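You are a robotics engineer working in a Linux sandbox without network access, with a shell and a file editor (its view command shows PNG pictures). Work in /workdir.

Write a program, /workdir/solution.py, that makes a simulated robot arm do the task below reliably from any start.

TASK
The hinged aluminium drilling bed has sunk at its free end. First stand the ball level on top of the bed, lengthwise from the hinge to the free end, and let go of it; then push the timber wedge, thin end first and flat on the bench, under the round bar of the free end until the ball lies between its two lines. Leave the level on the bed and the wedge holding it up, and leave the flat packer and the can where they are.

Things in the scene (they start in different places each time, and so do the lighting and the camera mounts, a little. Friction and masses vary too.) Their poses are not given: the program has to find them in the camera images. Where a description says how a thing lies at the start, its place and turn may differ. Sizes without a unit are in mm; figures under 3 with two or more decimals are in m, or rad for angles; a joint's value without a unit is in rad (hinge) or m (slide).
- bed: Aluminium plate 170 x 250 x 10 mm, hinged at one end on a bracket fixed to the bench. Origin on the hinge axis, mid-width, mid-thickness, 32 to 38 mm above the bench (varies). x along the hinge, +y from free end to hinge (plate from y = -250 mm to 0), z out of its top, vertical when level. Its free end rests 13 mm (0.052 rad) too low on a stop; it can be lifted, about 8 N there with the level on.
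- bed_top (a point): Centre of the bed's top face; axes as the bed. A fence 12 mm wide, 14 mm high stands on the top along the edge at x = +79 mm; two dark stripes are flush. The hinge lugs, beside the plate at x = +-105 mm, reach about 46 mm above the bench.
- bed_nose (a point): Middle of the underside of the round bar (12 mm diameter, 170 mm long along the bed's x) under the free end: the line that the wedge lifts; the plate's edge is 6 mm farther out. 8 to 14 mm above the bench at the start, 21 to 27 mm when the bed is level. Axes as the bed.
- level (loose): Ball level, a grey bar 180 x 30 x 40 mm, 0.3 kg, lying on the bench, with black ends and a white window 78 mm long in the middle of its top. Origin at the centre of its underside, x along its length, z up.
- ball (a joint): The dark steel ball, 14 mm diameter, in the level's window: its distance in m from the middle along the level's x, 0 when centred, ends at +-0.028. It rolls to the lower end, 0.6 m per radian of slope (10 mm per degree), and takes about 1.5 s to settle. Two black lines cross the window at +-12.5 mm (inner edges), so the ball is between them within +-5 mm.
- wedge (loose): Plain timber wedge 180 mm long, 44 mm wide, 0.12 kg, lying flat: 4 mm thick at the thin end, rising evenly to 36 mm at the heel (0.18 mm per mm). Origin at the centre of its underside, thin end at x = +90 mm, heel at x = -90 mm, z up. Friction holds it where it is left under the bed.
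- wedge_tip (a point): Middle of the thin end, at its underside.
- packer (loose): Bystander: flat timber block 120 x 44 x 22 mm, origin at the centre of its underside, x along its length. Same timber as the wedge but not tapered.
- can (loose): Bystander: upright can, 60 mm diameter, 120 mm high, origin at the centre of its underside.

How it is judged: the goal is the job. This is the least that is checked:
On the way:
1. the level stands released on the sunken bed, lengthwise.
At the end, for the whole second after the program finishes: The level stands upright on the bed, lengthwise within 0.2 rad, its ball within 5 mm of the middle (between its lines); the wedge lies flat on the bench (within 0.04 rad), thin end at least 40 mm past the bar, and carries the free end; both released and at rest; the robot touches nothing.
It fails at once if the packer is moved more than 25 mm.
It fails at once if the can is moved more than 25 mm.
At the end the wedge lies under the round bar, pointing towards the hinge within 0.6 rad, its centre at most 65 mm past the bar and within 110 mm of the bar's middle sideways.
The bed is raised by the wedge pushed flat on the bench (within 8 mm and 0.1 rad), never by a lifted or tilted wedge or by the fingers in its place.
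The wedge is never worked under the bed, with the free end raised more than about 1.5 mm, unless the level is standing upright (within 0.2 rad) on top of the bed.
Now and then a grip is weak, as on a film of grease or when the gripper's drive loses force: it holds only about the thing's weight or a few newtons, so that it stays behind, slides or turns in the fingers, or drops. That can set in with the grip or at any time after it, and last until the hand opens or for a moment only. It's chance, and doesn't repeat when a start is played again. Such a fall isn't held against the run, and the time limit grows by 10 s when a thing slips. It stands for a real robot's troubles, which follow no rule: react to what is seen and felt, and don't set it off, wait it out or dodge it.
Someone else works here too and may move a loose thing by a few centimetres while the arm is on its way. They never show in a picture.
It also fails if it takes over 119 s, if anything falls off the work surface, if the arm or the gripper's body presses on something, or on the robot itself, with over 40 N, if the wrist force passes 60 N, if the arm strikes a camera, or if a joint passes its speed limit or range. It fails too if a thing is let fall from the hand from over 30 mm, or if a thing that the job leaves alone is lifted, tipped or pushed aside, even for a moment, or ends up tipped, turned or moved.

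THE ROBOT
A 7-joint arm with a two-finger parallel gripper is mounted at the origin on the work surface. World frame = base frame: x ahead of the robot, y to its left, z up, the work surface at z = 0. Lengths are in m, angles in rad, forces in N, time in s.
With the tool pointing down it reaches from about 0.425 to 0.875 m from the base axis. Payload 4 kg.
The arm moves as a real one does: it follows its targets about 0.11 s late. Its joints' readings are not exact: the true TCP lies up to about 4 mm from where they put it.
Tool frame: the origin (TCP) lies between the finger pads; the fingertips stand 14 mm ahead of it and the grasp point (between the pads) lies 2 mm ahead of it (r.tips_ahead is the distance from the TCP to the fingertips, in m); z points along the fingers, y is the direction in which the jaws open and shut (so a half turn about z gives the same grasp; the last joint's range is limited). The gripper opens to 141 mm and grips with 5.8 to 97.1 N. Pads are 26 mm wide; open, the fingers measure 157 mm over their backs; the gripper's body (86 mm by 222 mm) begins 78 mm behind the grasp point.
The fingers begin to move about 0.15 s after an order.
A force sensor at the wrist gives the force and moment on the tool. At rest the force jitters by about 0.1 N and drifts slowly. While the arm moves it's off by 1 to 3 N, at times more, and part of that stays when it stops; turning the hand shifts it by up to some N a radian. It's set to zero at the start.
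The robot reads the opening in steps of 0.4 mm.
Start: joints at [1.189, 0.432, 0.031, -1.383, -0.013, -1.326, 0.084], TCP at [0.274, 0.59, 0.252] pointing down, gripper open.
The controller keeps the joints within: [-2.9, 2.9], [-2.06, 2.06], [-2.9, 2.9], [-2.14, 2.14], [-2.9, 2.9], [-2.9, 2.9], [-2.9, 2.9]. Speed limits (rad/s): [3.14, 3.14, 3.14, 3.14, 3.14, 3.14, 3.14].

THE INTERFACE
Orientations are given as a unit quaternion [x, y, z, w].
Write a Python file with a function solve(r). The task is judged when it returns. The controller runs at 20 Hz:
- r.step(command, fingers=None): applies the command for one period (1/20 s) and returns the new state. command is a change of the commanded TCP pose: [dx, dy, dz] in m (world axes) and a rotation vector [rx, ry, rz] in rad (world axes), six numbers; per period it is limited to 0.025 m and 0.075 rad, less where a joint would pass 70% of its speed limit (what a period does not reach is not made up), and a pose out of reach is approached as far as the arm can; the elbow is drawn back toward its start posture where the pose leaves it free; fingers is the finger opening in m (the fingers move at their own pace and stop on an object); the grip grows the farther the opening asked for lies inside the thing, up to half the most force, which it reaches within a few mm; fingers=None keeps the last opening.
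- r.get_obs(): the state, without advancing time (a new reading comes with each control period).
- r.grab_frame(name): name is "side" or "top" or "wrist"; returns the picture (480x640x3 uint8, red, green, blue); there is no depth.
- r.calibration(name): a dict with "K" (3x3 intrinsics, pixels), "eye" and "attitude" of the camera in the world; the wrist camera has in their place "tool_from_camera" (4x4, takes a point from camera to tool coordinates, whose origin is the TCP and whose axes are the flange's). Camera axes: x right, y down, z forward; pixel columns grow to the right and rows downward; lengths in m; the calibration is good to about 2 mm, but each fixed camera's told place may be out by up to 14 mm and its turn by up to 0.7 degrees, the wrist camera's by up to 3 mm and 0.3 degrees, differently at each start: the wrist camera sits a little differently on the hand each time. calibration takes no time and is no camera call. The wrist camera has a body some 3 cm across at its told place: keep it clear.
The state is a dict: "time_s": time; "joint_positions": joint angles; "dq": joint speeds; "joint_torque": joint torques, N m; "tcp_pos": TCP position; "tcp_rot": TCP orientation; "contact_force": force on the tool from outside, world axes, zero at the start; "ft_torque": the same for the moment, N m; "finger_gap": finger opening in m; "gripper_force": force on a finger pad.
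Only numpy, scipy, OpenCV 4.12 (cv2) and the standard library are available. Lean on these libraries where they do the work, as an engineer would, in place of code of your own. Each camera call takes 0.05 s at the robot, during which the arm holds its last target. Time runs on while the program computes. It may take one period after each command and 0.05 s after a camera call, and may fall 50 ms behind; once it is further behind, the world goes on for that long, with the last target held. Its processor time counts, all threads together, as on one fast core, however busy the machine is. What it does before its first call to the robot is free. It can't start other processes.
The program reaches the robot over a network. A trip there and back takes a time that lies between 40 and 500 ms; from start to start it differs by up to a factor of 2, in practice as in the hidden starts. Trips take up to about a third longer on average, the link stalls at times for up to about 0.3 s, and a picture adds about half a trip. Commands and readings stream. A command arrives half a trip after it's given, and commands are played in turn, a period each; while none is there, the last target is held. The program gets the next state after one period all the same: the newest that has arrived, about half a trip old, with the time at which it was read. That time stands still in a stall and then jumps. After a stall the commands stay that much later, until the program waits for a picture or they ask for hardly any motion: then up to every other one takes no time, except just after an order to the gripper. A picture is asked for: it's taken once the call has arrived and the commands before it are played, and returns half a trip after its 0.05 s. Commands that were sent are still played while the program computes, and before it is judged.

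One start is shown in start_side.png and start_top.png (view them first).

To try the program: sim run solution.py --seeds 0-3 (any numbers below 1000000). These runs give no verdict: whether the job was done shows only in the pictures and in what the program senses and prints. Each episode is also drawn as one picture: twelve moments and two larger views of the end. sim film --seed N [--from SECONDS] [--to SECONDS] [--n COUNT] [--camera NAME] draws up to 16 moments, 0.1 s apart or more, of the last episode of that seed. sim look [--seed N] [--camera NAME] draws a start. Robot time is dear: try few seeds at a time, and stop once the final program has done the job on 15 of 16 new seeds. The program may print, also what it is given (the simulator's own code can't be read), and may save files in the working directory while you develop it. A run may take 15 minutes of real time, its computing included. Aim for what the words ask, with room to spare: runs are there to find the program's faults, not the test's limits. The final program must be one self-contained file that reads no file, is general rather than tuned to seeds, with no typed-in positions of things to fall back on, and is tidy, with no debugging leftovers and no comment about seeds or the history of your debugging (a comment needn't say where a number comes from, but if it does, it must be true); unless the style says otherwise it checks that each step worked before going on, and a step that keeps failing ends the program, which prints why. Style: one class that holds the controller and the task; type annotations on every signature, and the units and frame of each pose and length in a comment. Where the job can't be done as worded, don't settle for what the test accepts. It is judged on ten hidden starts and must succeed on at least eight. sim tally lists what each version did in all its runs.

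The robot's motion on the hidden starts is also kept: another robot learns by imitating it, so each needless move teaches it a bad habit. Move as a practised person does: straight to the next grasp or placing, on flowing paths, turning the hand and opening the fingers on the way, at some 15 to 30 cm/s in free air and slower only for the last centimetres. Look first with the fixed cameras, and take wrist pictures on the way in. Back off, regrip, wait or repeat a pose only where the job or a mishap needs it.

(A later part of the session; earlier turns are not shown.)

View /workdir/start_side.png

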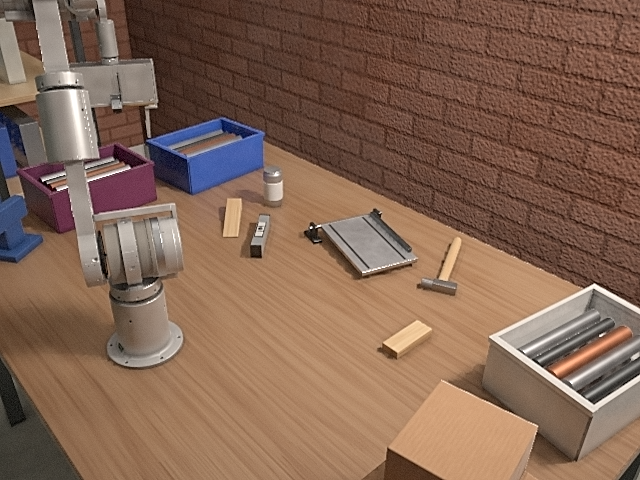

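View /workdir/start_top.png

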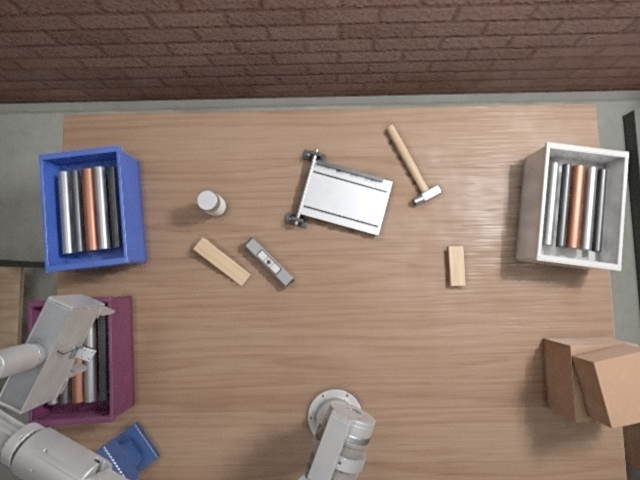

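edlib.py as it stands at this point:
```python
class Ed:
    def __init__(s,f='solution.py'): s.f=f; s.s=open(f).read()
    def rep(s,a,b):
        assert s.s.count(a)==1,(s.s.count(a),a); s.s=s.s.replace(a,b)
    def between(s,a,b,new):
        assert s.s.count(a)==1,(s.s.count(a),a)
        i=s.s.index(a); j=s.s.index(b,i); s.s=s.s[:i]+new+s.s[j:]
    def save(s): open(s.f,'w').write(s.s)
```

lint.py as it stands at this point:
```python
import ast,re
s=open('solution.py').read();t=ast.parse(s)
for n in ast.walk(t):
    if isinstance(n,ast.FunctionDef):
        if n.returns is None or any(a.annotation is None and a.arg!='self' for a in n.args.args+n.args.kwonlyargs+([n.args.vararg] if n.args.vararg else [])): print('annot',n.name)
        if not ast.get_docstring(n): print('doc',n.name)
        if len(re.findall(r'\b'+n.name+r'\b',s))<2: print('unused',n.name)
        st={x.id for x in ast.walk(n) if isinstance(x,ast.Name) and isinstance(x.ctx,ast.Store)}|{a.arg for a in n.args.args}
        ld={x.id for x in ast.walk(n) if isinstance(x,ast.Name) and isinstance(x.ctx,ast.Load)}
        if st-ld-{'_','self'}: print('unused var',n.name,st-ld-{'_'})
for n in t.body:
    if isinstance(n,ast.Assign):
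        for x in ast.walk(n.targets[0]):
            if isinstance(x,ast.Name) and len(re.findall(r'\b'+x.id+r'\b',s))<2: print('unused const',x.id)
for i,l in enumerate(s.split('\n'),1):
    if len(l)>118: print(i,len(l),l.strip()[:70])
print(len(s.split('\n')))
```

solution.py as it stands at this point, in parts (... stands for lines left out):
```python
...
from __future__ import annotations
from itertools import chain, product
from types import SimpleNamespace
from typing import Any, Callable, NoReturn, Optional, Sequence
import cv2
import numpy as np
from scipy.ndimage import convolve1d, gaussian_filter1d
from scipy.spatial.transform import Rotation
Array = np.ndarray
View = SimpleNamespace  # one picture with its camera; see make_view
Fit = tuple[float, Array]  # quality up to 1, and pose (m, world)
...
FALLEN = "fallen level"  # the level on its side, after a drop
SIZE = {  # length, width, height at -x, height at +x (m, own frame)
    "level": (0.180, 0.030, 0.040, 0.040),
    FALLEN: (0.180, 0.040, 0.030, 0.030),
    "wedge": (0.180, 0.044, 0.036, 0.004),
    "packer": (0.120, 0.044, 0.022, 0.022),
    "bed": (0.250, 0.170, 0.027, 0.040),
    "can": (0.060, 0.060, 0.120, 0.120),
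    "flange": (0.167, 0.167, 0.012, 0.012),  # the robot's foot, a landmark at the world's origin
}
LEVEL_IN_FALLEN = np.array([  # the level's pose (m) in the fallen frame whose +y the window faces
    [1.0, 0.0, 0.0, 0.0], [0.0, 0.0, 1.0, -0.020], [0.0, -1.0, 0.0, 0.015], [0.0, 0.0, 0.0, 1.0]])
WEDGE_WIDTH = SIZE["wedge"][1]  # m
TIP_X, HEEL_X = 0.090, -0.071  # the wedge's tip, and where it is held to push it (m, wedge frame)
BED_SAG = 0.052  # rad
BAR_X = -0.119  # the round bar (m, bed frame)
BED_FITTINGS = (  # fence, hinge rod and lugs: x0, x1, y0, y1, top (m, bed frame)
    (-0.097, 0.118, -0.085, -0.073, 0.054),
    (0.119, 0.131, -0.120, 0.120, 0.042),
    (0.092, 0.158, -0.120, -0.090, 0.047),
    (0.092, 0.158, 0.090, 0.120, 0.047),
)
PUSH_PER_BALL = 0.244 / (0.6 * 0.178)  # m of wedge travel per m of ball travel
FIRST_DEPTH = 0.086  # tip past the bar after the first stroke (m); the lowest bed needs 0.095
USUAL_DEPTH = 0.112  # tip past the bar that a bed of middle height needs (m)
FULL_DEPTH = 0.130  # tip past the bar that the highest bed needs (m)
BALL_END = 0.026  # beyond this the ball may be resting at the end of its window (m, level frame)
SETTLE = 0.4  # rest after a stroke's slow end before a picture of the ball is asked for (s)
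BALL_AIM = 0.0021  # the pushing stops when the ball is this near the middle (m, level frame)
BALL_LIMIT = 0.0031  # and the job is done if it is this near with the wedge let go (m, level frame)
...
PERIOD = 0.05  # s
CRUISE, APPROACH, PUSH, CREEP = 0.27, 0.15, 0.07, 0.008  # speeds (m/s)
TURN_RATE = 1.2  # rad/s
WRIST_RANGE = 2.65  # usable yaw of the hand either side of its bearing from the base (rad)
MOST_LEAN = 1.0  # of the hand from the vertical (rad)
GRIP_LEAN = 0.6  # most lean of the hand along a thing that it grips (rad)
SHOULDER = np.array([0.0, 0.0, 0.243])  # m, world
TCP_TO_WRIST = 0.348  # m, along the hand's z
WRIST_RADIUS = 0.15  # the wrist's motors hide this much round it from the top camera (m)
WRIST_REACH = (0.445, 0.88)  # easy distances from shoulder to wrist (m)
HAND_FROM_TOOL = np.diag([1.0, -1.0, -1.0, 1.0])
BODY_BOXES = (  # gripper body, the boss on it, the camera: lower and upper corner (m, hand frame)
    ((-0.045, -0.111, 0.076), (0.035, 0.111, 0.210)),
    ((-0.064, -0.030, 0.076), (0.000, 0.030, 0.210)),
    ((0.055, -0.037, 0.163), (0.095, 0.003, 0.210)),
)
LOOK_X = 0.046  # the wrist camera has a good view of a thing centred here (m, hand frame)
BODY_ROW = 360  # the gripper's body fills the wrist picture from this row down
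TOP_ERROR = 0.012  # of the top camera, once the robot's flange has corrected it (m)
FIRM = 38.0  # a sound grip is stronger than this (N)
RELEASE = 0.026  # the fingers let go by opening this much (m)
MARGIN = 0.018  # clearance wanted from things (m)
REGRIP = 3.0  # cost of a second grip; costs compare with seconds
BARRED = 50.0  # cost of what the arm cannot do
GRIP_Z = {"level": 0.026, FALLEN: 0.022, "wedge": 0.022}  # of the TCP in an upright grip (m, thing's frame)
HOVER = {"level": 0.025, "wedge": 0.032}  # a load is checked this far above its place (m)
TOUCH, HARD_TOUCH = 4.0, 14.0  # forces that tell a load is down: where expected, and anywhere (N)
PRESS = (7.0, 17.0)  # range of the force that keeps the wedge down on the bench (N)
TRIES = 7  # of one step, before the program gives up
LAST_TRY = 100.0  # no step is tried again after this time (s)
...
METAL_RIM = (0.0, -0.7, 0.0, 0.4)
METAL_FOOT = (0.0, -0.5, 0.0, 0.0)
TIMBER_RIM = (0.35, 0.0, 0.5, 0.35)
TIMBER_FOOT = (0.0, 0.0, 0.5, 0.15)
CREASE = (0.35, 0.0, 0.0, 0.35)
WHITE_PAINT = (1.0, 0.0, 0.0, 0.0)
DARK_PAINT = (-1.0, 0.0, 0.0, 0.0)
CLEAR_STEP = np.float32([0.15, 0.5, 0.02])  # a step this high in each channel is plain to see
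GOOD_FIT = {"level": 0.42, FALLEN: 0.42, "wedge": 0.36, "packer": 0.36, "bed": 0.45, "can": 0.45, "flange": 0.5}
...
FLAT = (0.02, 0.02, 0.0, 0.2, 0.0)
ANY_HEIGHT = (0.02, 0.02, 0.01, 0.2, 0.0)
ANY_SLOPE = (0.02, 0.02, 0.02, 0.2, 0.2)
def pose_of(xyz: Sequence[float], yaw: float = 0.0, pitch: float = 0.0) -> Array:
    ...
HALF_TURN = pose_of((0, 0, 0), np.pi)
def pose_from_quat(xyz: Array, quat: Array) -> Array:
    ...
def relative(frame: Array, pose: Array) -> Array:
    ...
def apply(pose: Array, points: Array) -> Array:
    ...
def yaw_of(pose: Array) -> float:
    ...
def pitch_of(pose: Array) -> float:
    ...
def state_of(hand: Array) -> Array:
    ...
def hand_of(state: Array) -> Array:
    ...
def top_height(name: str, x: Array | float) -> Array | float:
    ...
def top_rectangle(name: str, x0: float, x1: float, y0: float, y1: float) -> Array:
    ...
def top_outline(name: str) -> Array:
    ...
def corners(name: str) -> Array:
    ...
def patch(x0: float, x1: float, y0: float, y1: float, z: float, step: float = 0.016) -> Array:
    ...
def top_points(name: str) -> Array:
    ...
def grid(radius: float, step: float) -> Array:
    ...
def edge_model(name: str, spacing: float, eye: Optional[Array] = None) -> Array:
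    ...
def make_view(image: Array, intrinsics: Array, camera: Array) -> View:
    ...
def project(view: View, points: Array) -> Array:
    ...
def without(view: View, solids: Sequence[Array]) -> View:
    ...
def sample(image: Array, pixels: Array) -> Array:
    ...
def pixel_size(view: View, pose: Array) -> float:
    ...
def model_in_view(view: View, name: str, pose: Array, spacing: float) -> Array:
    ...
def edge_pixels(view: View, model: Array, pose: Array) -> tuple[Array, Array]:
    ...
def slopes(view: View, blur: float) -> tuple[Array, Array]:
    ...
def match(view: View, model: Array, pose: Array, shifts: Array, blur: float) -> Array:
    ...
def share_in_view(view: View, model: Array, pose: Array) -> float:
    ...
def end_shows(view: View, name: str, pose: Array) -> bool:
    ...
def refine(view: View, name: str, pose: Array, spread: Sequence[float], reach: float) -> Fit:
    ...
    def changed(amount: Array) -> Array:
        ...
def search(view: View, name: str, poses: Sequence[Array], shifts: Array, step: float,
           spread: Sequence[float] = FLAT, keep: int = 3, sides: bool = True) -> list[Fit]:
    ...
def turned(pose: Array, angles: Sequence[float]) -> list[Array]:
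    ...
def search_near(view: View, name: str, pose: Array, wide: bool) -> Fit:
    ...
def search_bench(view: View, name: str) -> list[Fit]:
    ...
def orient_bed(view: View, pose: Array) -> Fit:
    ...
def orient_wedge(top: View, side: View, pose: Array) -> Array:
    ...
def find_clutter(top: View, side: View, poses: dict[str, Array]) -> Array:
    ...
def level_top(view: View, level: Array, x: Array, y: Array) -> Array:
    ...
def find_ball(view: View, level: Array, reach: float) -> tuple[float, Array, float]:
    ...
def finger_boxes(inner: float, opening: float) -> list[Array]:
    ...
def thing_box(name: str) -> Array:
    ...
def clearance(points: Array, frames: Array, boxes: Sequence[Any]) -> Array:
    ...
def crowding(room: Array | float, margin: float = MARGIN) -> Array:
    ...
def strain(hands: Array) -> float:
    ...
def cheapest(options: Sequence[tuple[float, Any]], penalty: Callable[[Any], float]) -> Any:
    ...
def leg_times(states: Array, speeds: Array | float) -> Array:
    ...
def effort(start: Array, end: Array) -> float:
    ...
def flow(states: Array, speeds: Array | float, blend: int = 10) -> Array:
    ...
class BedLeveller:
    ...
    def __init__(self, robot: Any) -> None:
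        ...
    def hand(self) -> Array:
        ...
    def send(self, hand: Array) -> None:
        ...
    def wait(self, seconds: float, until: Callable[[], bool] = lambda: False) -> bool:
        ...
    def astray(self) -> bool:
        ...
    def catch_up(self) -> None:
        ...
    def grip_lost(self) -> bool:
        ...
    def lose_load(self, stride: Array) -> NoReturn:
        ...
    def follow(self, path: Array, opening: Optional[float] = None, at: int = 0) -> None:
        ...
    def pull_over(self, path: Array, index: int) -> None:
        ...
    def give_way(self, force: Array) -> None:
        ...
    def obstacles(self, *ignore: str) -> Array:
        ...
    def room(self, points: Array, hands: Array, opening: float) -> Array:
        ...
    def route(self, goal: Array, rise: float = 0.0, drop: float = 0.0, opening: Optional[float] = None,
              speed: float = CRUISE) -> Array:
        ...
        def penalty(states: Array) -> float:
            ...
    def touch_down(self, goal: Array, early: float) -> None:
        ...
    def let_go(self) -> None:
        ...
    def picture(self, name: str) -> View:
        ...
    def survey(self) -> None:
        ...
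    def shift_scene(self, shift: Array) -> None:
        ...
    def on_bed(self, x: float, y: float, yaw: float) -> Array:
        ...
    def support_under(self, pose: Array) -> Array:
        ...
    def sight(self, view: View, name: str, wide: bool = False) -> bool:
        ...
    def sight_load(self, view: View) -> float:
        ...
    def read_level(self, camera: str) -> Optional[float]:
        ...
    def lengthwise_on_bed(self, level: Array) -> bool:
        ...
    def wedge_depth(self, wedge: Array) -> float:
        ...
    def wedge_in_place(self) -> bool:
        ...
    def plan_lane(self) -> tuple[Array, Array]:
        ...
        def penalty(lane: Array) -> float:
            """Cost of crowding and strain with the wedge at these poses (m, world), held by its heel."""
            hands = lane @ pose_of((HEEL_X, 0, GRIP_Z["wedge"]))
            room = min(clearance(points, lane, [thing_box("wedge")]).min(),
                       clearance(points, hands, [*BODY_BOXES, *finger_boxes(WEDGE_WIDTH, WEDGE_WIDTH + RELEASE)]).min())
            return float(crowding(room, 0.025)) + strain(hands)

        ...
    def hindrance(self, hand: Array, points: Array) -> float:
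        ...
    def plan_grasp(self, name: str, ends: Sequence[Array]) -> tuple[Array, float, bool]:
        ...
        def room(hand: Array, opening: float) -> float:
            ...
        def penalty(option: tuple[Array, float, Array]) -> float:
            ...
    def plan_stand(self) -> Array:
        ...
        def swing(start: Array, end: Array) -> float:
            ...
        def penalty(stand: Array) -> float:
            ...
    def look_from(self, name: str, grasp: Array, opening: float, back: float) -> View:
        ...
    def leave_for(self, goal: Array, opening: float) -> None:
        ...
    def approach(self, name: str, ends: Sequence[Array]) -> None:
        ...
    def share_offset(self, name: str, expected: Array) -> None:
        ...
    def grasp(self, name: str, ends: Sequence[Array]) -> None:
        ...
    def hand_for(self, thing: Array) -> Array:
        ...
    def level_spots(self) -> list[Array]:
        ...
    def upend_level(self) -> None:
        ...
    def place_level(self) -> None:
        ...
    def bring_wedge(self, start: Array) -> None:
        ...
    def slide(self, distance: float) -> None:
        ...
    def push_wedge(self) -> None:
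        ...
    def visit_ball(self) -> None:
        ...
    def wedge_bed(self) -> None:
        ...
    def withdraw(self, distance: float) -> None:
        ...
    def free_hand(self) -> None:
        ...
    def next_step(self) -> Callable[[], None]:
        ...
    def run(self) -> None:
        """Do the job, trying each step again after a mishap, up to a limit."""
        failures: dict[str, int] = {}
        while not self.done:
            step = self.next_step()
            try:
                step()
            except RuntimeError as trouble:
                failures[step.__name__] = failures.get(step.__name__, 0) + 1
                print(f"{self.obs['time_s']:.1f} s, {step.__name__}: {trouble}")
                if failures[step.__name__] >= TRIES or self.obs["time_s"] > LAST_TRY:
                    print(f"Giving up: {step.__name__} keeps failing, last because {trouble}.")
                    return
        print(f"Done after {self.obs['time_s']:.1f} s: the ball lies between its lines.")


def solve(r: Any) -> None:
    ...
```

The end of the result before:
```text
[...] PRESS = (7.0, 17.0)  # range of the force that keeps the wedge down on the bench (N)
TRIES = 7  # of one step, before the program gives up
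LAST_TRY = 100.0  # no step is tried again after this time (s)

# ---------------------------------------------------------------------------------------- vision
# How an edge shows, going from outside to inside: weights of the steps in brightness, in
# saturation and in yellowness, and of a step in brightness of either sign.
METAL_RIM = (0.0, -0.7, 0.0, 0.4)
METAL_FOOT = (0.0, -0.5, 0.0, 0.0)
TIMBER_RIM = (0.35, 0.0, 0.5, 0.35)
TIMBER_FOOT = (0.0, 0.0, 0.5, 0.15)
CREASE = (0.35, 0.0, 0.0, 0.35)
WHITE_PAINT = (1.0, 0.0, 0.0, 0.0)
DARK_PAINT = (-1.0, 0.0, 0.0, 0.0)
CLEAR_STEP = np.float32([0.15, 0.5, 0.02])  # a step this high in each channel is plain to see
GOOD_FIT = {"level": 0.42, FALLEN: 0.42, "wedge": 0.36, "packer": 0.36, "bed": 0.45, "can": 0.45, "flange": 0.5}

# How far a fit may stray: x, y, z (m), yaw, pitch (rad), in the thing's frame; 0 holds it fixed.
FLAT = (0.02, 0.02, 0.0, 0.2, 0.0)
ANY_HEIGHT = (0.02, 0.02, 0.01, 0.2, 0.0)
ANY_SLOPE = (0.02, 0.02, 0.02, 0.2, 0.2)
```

```bash
cd /workdir && cat > e28.py <<'E'
from edlib import Ed
e=Ed()
e.rep('''            room = min(clearance(points, lane, [thing_box("wedge")]).min(),
                       clearance(points, hands, [*BODY_BOXES, *finger_boxes(WEDGE_WIDTH, WEDGE_WIDTH + RELEASE)]).min())
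''','''            boxes = [*BODY_BOXES, *finger_boxes(WEDGE_WIDTH, WEDGE_WIDTH + RELEASE)]
            room = min(clearance(points, lane, [thing_box("wedge")]).min(), clearance(points, hands, boxes).min())
''')
e.rep('''s: the ball lies between its lines.")''','''s: the ball rests {1000 * self.ball:+.1f} mm from the middle.")''')
e.save()
E
python3 e28.py; python3 lint.py; python3 t17.py | head -3; sim run solution.py --seeds 100-103
```

```text
unused __init__
1306
0. 0.3s True True | reach 0.474-0.696 n68 room -0.023 low 0.025 | reach 0.655-0.822 n64 room 0.010 | reach 0.627-0.747 n59 room 0.024 low 0.054
1. 0.5s True True | reach 0.512-0.691 n55 room 0.006 low 0.022 | reach 0.663-0.836 n59 room 0.024 | reach 0.576-0.758 n51 room 0.018 low 0.044
10 0.3s True True | reach 0.554-0.743 n54 room 0.022 low 0.022 | reach 0.649-0.883 n59 room 0.017 | reach 0.587-0.765 n58 room 0.025 low 0.054
seed 100: ran (25.56 s, 0.6 s of it while the program computed)
  peaks (forces smoothed over 0.04 s; joint_speed as a share of its limit): {'wrist_N': 17.21, 'joint_speed': 0.27}
  printed:
    Done after 24.2 s: the ball rests +0.8 mm from the middle.
seed 101: ran (28.1 s, 0.57 s of it while the program computed)
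  peaks (forces smoothed over 0.04 s; joint_speed as a share of its limit): {'wrist_N': 17.69, 'joint_speed': 0.51}
  printed:
    Done after 26.7 s: the ball rests -1.5 mm from the middle.
seed 102: ran (32.72 s, 0.86 s of it while the program computed)
  peaks (forces smoothed over 0.04 s; joint_speed as a share of its limit): {'wrist_N': 19.32, 'joint_speed': 0.42}; upsets: ['level was moved 26 mm at 2.6 s']
  printed:
    Done after 31.3 s: the ball rests -0.2 mm from the middle.
seed 103: ran (29.67 s, 0.59 s of it while the program computed)
  peaks (forces smoothed over 0.04 s; joint_speed as a share of its limit): {'wrist_N': 19.78, 'joint_speed': 0.33}; upsets: ['level was moved 18 mm at 2.9 s']
  printed:
    Done after 28.2 s: the ball rests -0.2 mm from the middle.
seed 100 drawn, picture: /workdir/pics/film_50_100.png
seed 101 drawn, picture: /workdir/pics/film_50_101.png
seed 102 drawn, picture: /workdir/pics/film_50_102.png
seed 103 drawn, picture: /workdir/pics/film_50_103.png
4 run
```

View /workdir/pics/film_50_101.png

```bash
cd /workdir && sim run solution.py --seeds 104-109
```

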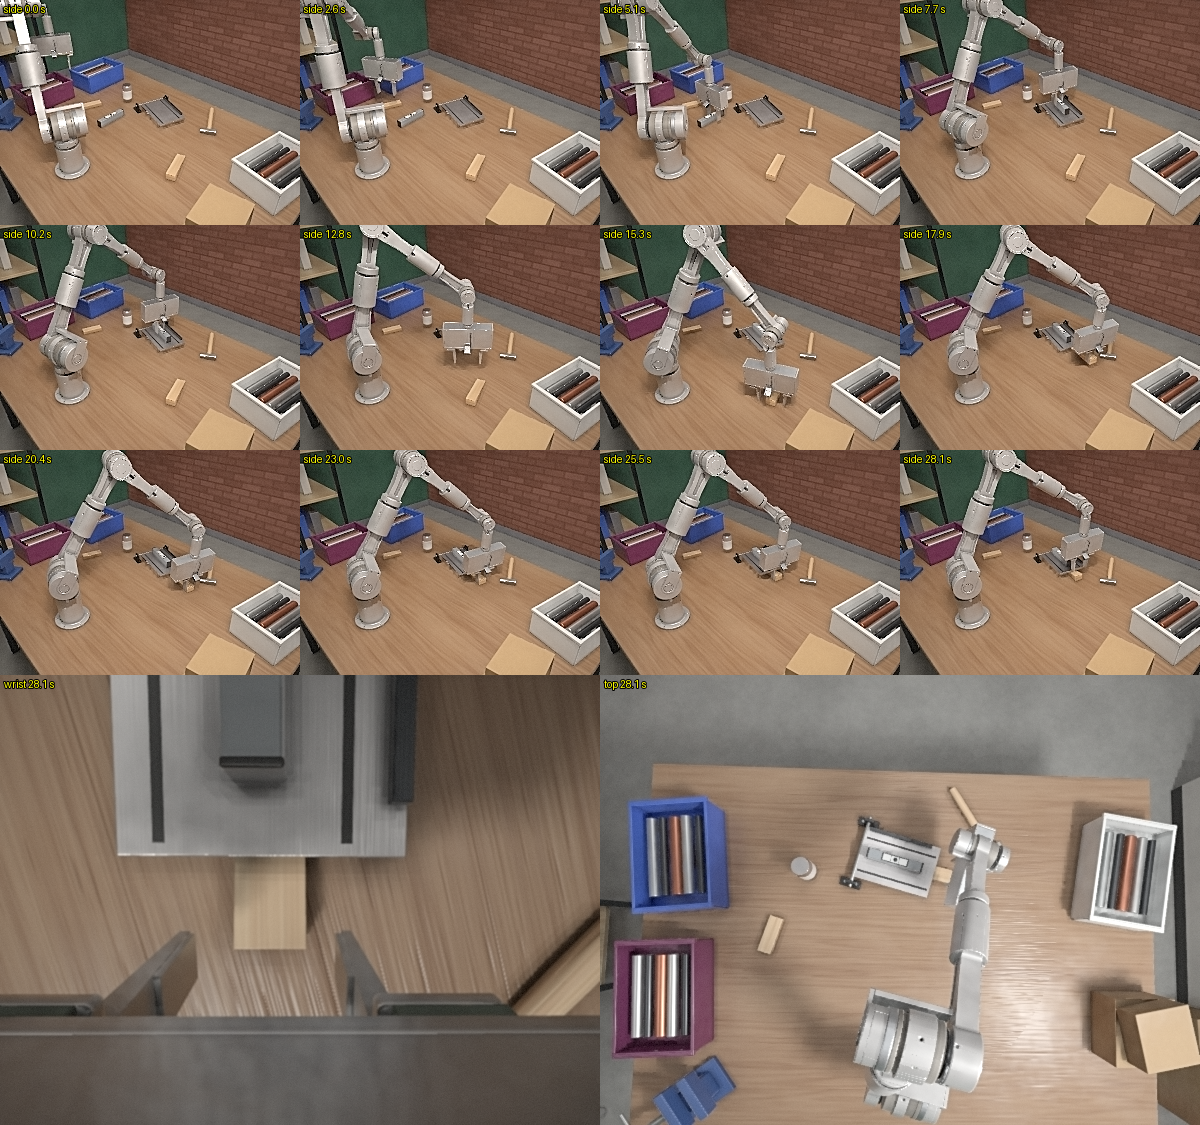

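```text
seed 104: ran (33.57 s, 0.9 s of it while the program computed)
  peaks (forces smoothed over 0.04 s; joint_speed as a share of its limit): {'wrist_N': 13.45, 'joint_speed': 0.43}
  printed:
    Done after 32.1 s: the ball rests -0.7 mm from the middle.
seed 105: ran (32.02 s, 0.82 s of it while the program computed)
  peaks (forces smoothed over 0.04 s; joint_speed as a share of its limit): {'wrist_N': 22.46, 'joint_speed': 0.5}; upsets: ['level was moved 29 mm at 2.9 s']
  printed:
    Done after 30.6 s: the ball rests +0.5 mm from the middle.
seed 106: ran (31.68 s, 0.94 s of it while the program computed)
  peaks (forces smoothed over 0.04 s; joint_speed as a share of its limit): {'wrist_N': 18.19, 'joint_speed': 0.23}
  printed:
    Done after 30.2 s: the ball rests -0.5 mm from the middle.
seed 107: ran (30.57 s, 0.78 s of it while the program computed)
  peaks (forces smoothed over 0.04 s; joint_speed as a share of its limit): {'wrist_N': 17.38, 'joint_speed': 0.49}
  printed:
    Done after 29.2 s: the ball rests -0.2 mm from the middle.
seed 108: ran (29.78 s, 0.53 s of it while the program computed)
  peaks (forces smoothed over 0.04 s; joint_speed as a share of its limit): {'wrist_N': 20.31, 'joint_speed': 0.33}; upsets: ['level was moved 27 mm at 3.1 s']
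  printed:
    Done after 28.4 s: the ball rests +0.5 mm from the middle.
seed 109: ran (31.41 s, 0.74 s of it while the program computed)
  peaks (forces smoothed over 0.04 s; joint_speed as a share of its limit): {'wrist_N': 21.9, 'joint_speed': 0.64}
  printed:
    Done after 30.0 s: the ball rests -0.2 mm from the middle.
seed 104 drawn, picture: /workdir/pics/film_56_104.png
seed 105 drawn, picture: /workdir/pics/film_56_105.png
seed 106 drawn, picture: /workdir/pics/film_56_106.png
seed 107 drawn, picture: /workdir/pics/film_56_107.png
seed 108 drawn, picture: /workdir/pics/film_56_108.png
seed 109 drawn, picture: /workdir/pics/film_56_109.png
6 run
```

```bash
cd /workdir && sim run solution.py --seeds 110-115; sim tally | tail -12
```

```text
seed 110: ran (31.37 s, 0.7 s of it while the program computed)
  peaks (forces smoothed over 0.04 s; joint_speed as a share of its limit): {'wrist_N': 22.45, 'joint_speed': 0.35}
  printed:
    Done after 29.9 s: the ball rests -0.2 mm from the middle.
seed 111: ran (30.95 s, 0.82 s of it while the program computed)
  peaks (forces smoothed over 0.04 s; joint_speed as a share of its limit): {'wrist_N': 15.38, 'joint_speed': 0.43}
  printed:
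    Done after 29.5 s: the ball rests -2.0 mm from the middle.
seed 112: ran (31.67 s, 0.73 s of it while the program computed)
  peaks (forces smoothed over 0.04 s; joint_speed as a share of its limit): {'wrist_N': 15.55, 'joint_speed': 0.48}
  printed:
    Done after 30.2 s: the ball rests +0.0 mm from the middle.
seed 113: ran (28.69 s, 0.76 s of it while the program computed)
  peaks (forces smoothed over 0.04 s; joint_speed as a share of its limit): {'wrist_N': 11.25, 'joint_speed': 0.42}
  printed:
    Done after 27.3 s: the ball rests -0.7 mm from the middle.
seed 114: ran (28.71 s, 0.5 s of it while the program computed)
  peaks (forces smoothed over 0.04 s; joint_speed as a share of its limit): {'wrist_N': 18.46, 'joint_speed': 0.36}
  printed:
    Done after 27.3 s: the ball rests -0.5 mm from the middle.
seed 115: ran (28.74 s, 0.52 s of it while the program computed)
  peaks (forces smoothed over 0.04 s; joint_speed as a share of its limit): {'wrist_N': 14.88, 'joint_speed': 0.44}
  printed:
    Done after 27.3 s: the ball rests -0.2 mm from the middle.
seed 110 drawn, picture: /workdir/pics/film_62_110.png
seed 111 drawn, picture: /workdir/pics/film_62_111.png
seed 112 drawn, picture: /workdir/pics/film_62_112.png
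seed 113 drawn, picture: /workdir/pics/film_62_113.png
seed 114 drawn, picture: /workdir/pics/film_62_114.png
seed 115 drawn, picture: /workdir/pics/film_62_115.png
6 run
version 6, dev.py: 4 runs, on seeds 0-3; peak wrist force 22 N, highest fall 1 mm, largest shift of a thing to be left alone 0 mm
version 7, dev.py: 4 runs, on seeds 3,5,14,25; peak wrist force 29 N, highest fall 1 mm, largest shift of a thing to be left alone 0 mm
version 8, dev.py: 6 runs, on seeds 5,14,24,28,33,42; peak wrist force 21 N, highest fall 0 mm, largest shift of a thing to be left alone 0 mm
version 9, dev.py: 8 runs, on seeds 6-13; peak wrist force 25 N, highest fall 0 mm, largest shift of a thing to be left alone 0 mm
version 10, dev.py: 6 runs, on seeds 0,8,10,12-13,25; peak wrist force 27 N, highest fall 0 mm, largest shift of a thing to be left alone 0 mm
version 11, dev.py: 3 runs, on seeds 15-17; peak wrist force 23 N, highest fall 54 mm, largest shift of a thing to be left alone 0 mm
version 12, dev.py: 2 runs, on seeds 16-17; peak wrist force 60 N, highest fall 54 mm, largest shift of a thing to be left alone 0 mm
version 13, dev.py: 1 runs, on seeds 16; peak wrist force 60 N, highest fall 54 mm, largest shift of a thing to be left alone 0 mm
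version 14, dev.py: 3 runs, on seeds 16,18-19; peak wrist force 24 N, highest fall 58 mm, largest shift of a thing to be left alone 0 mm
version 15, dev.py: 2 runs, on seeds 19-20; peak wrist force 22 N, highest fall 47 mm, largest shift of a thing to be left alone 0 mm
version 16, dev.py: 1 runs, on seeds 19; peak wrist force 19 N, highest fall 58 mm, largest shift of a thing to be left alone 0 mm
version 17, solution.py as it stands: 16 runs, on seeds 100-115; peak wrist force 22 N, highest fall 0 mm, largest shift of a thing to be left alone 0 mm
```

```bash
cd /workdir && python3 - <<'E'
import cv2,glob,numpy as np
t=[];w=[]
for s in range(100,116):
    im=cv2.imread(glob.glob(f'pics/film_*_{s}.png')[0]);c=cv2.resize(im[795:935,815:1005],None,fx=2.4,fy=2.4,interpolation=cv2.INTER_CUBIC)
    cv2.putText(c,str(s),(5,25),0,.8,(0,255,0),2);t.append(c);w.append(cv2.resize(im[675:1020,:600],None,fx=.55,fy=.55))
for n,l in(('m.png',t),('m2.png',w)): cv2.imwrite(n,np.vstack([np.hstack(l[i:i+4]) for i in range(0,16,4)]))
E
grep -n -i "seed\|debug\|open(\|pickle\|TODO" solution.py
```

View /workdir/m.png

View /workdir/m2.png

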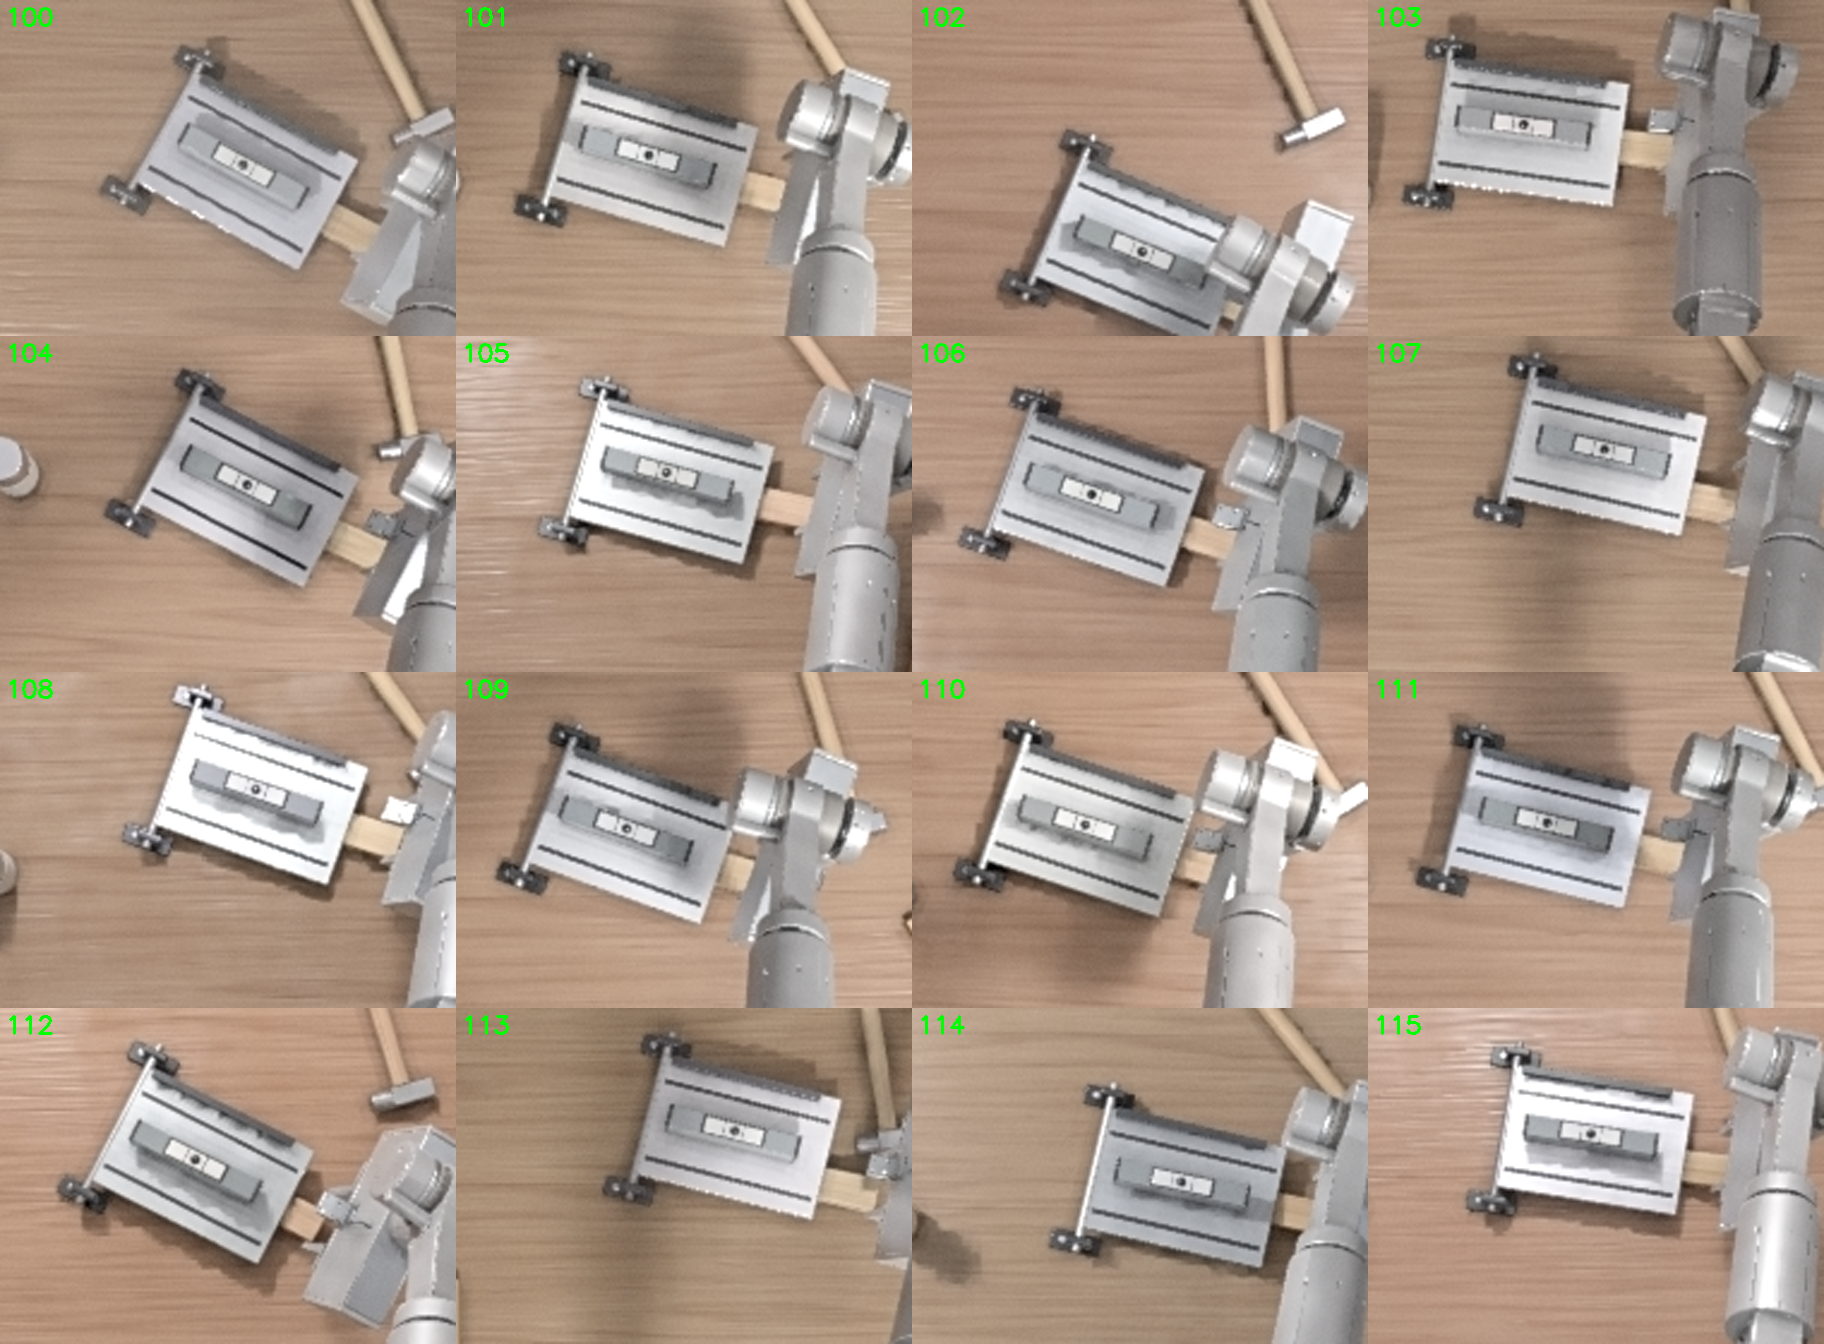

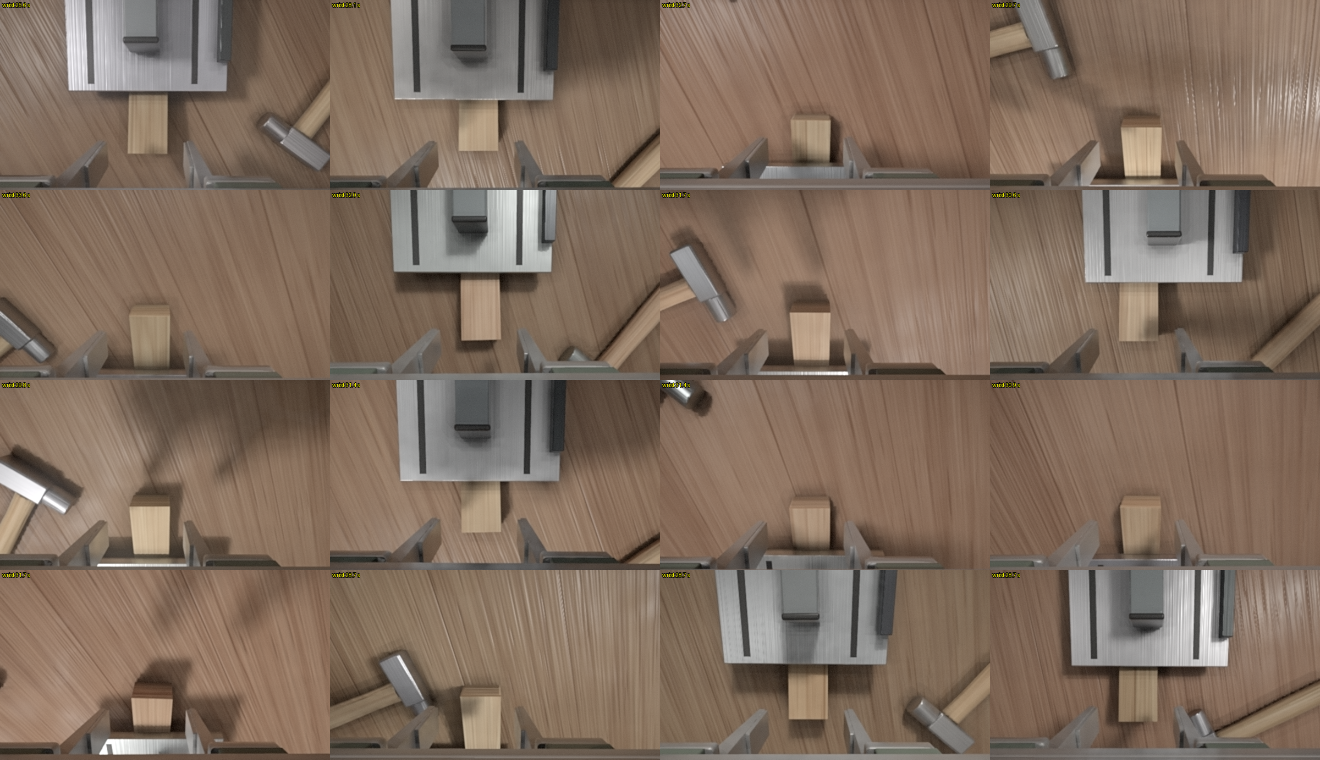

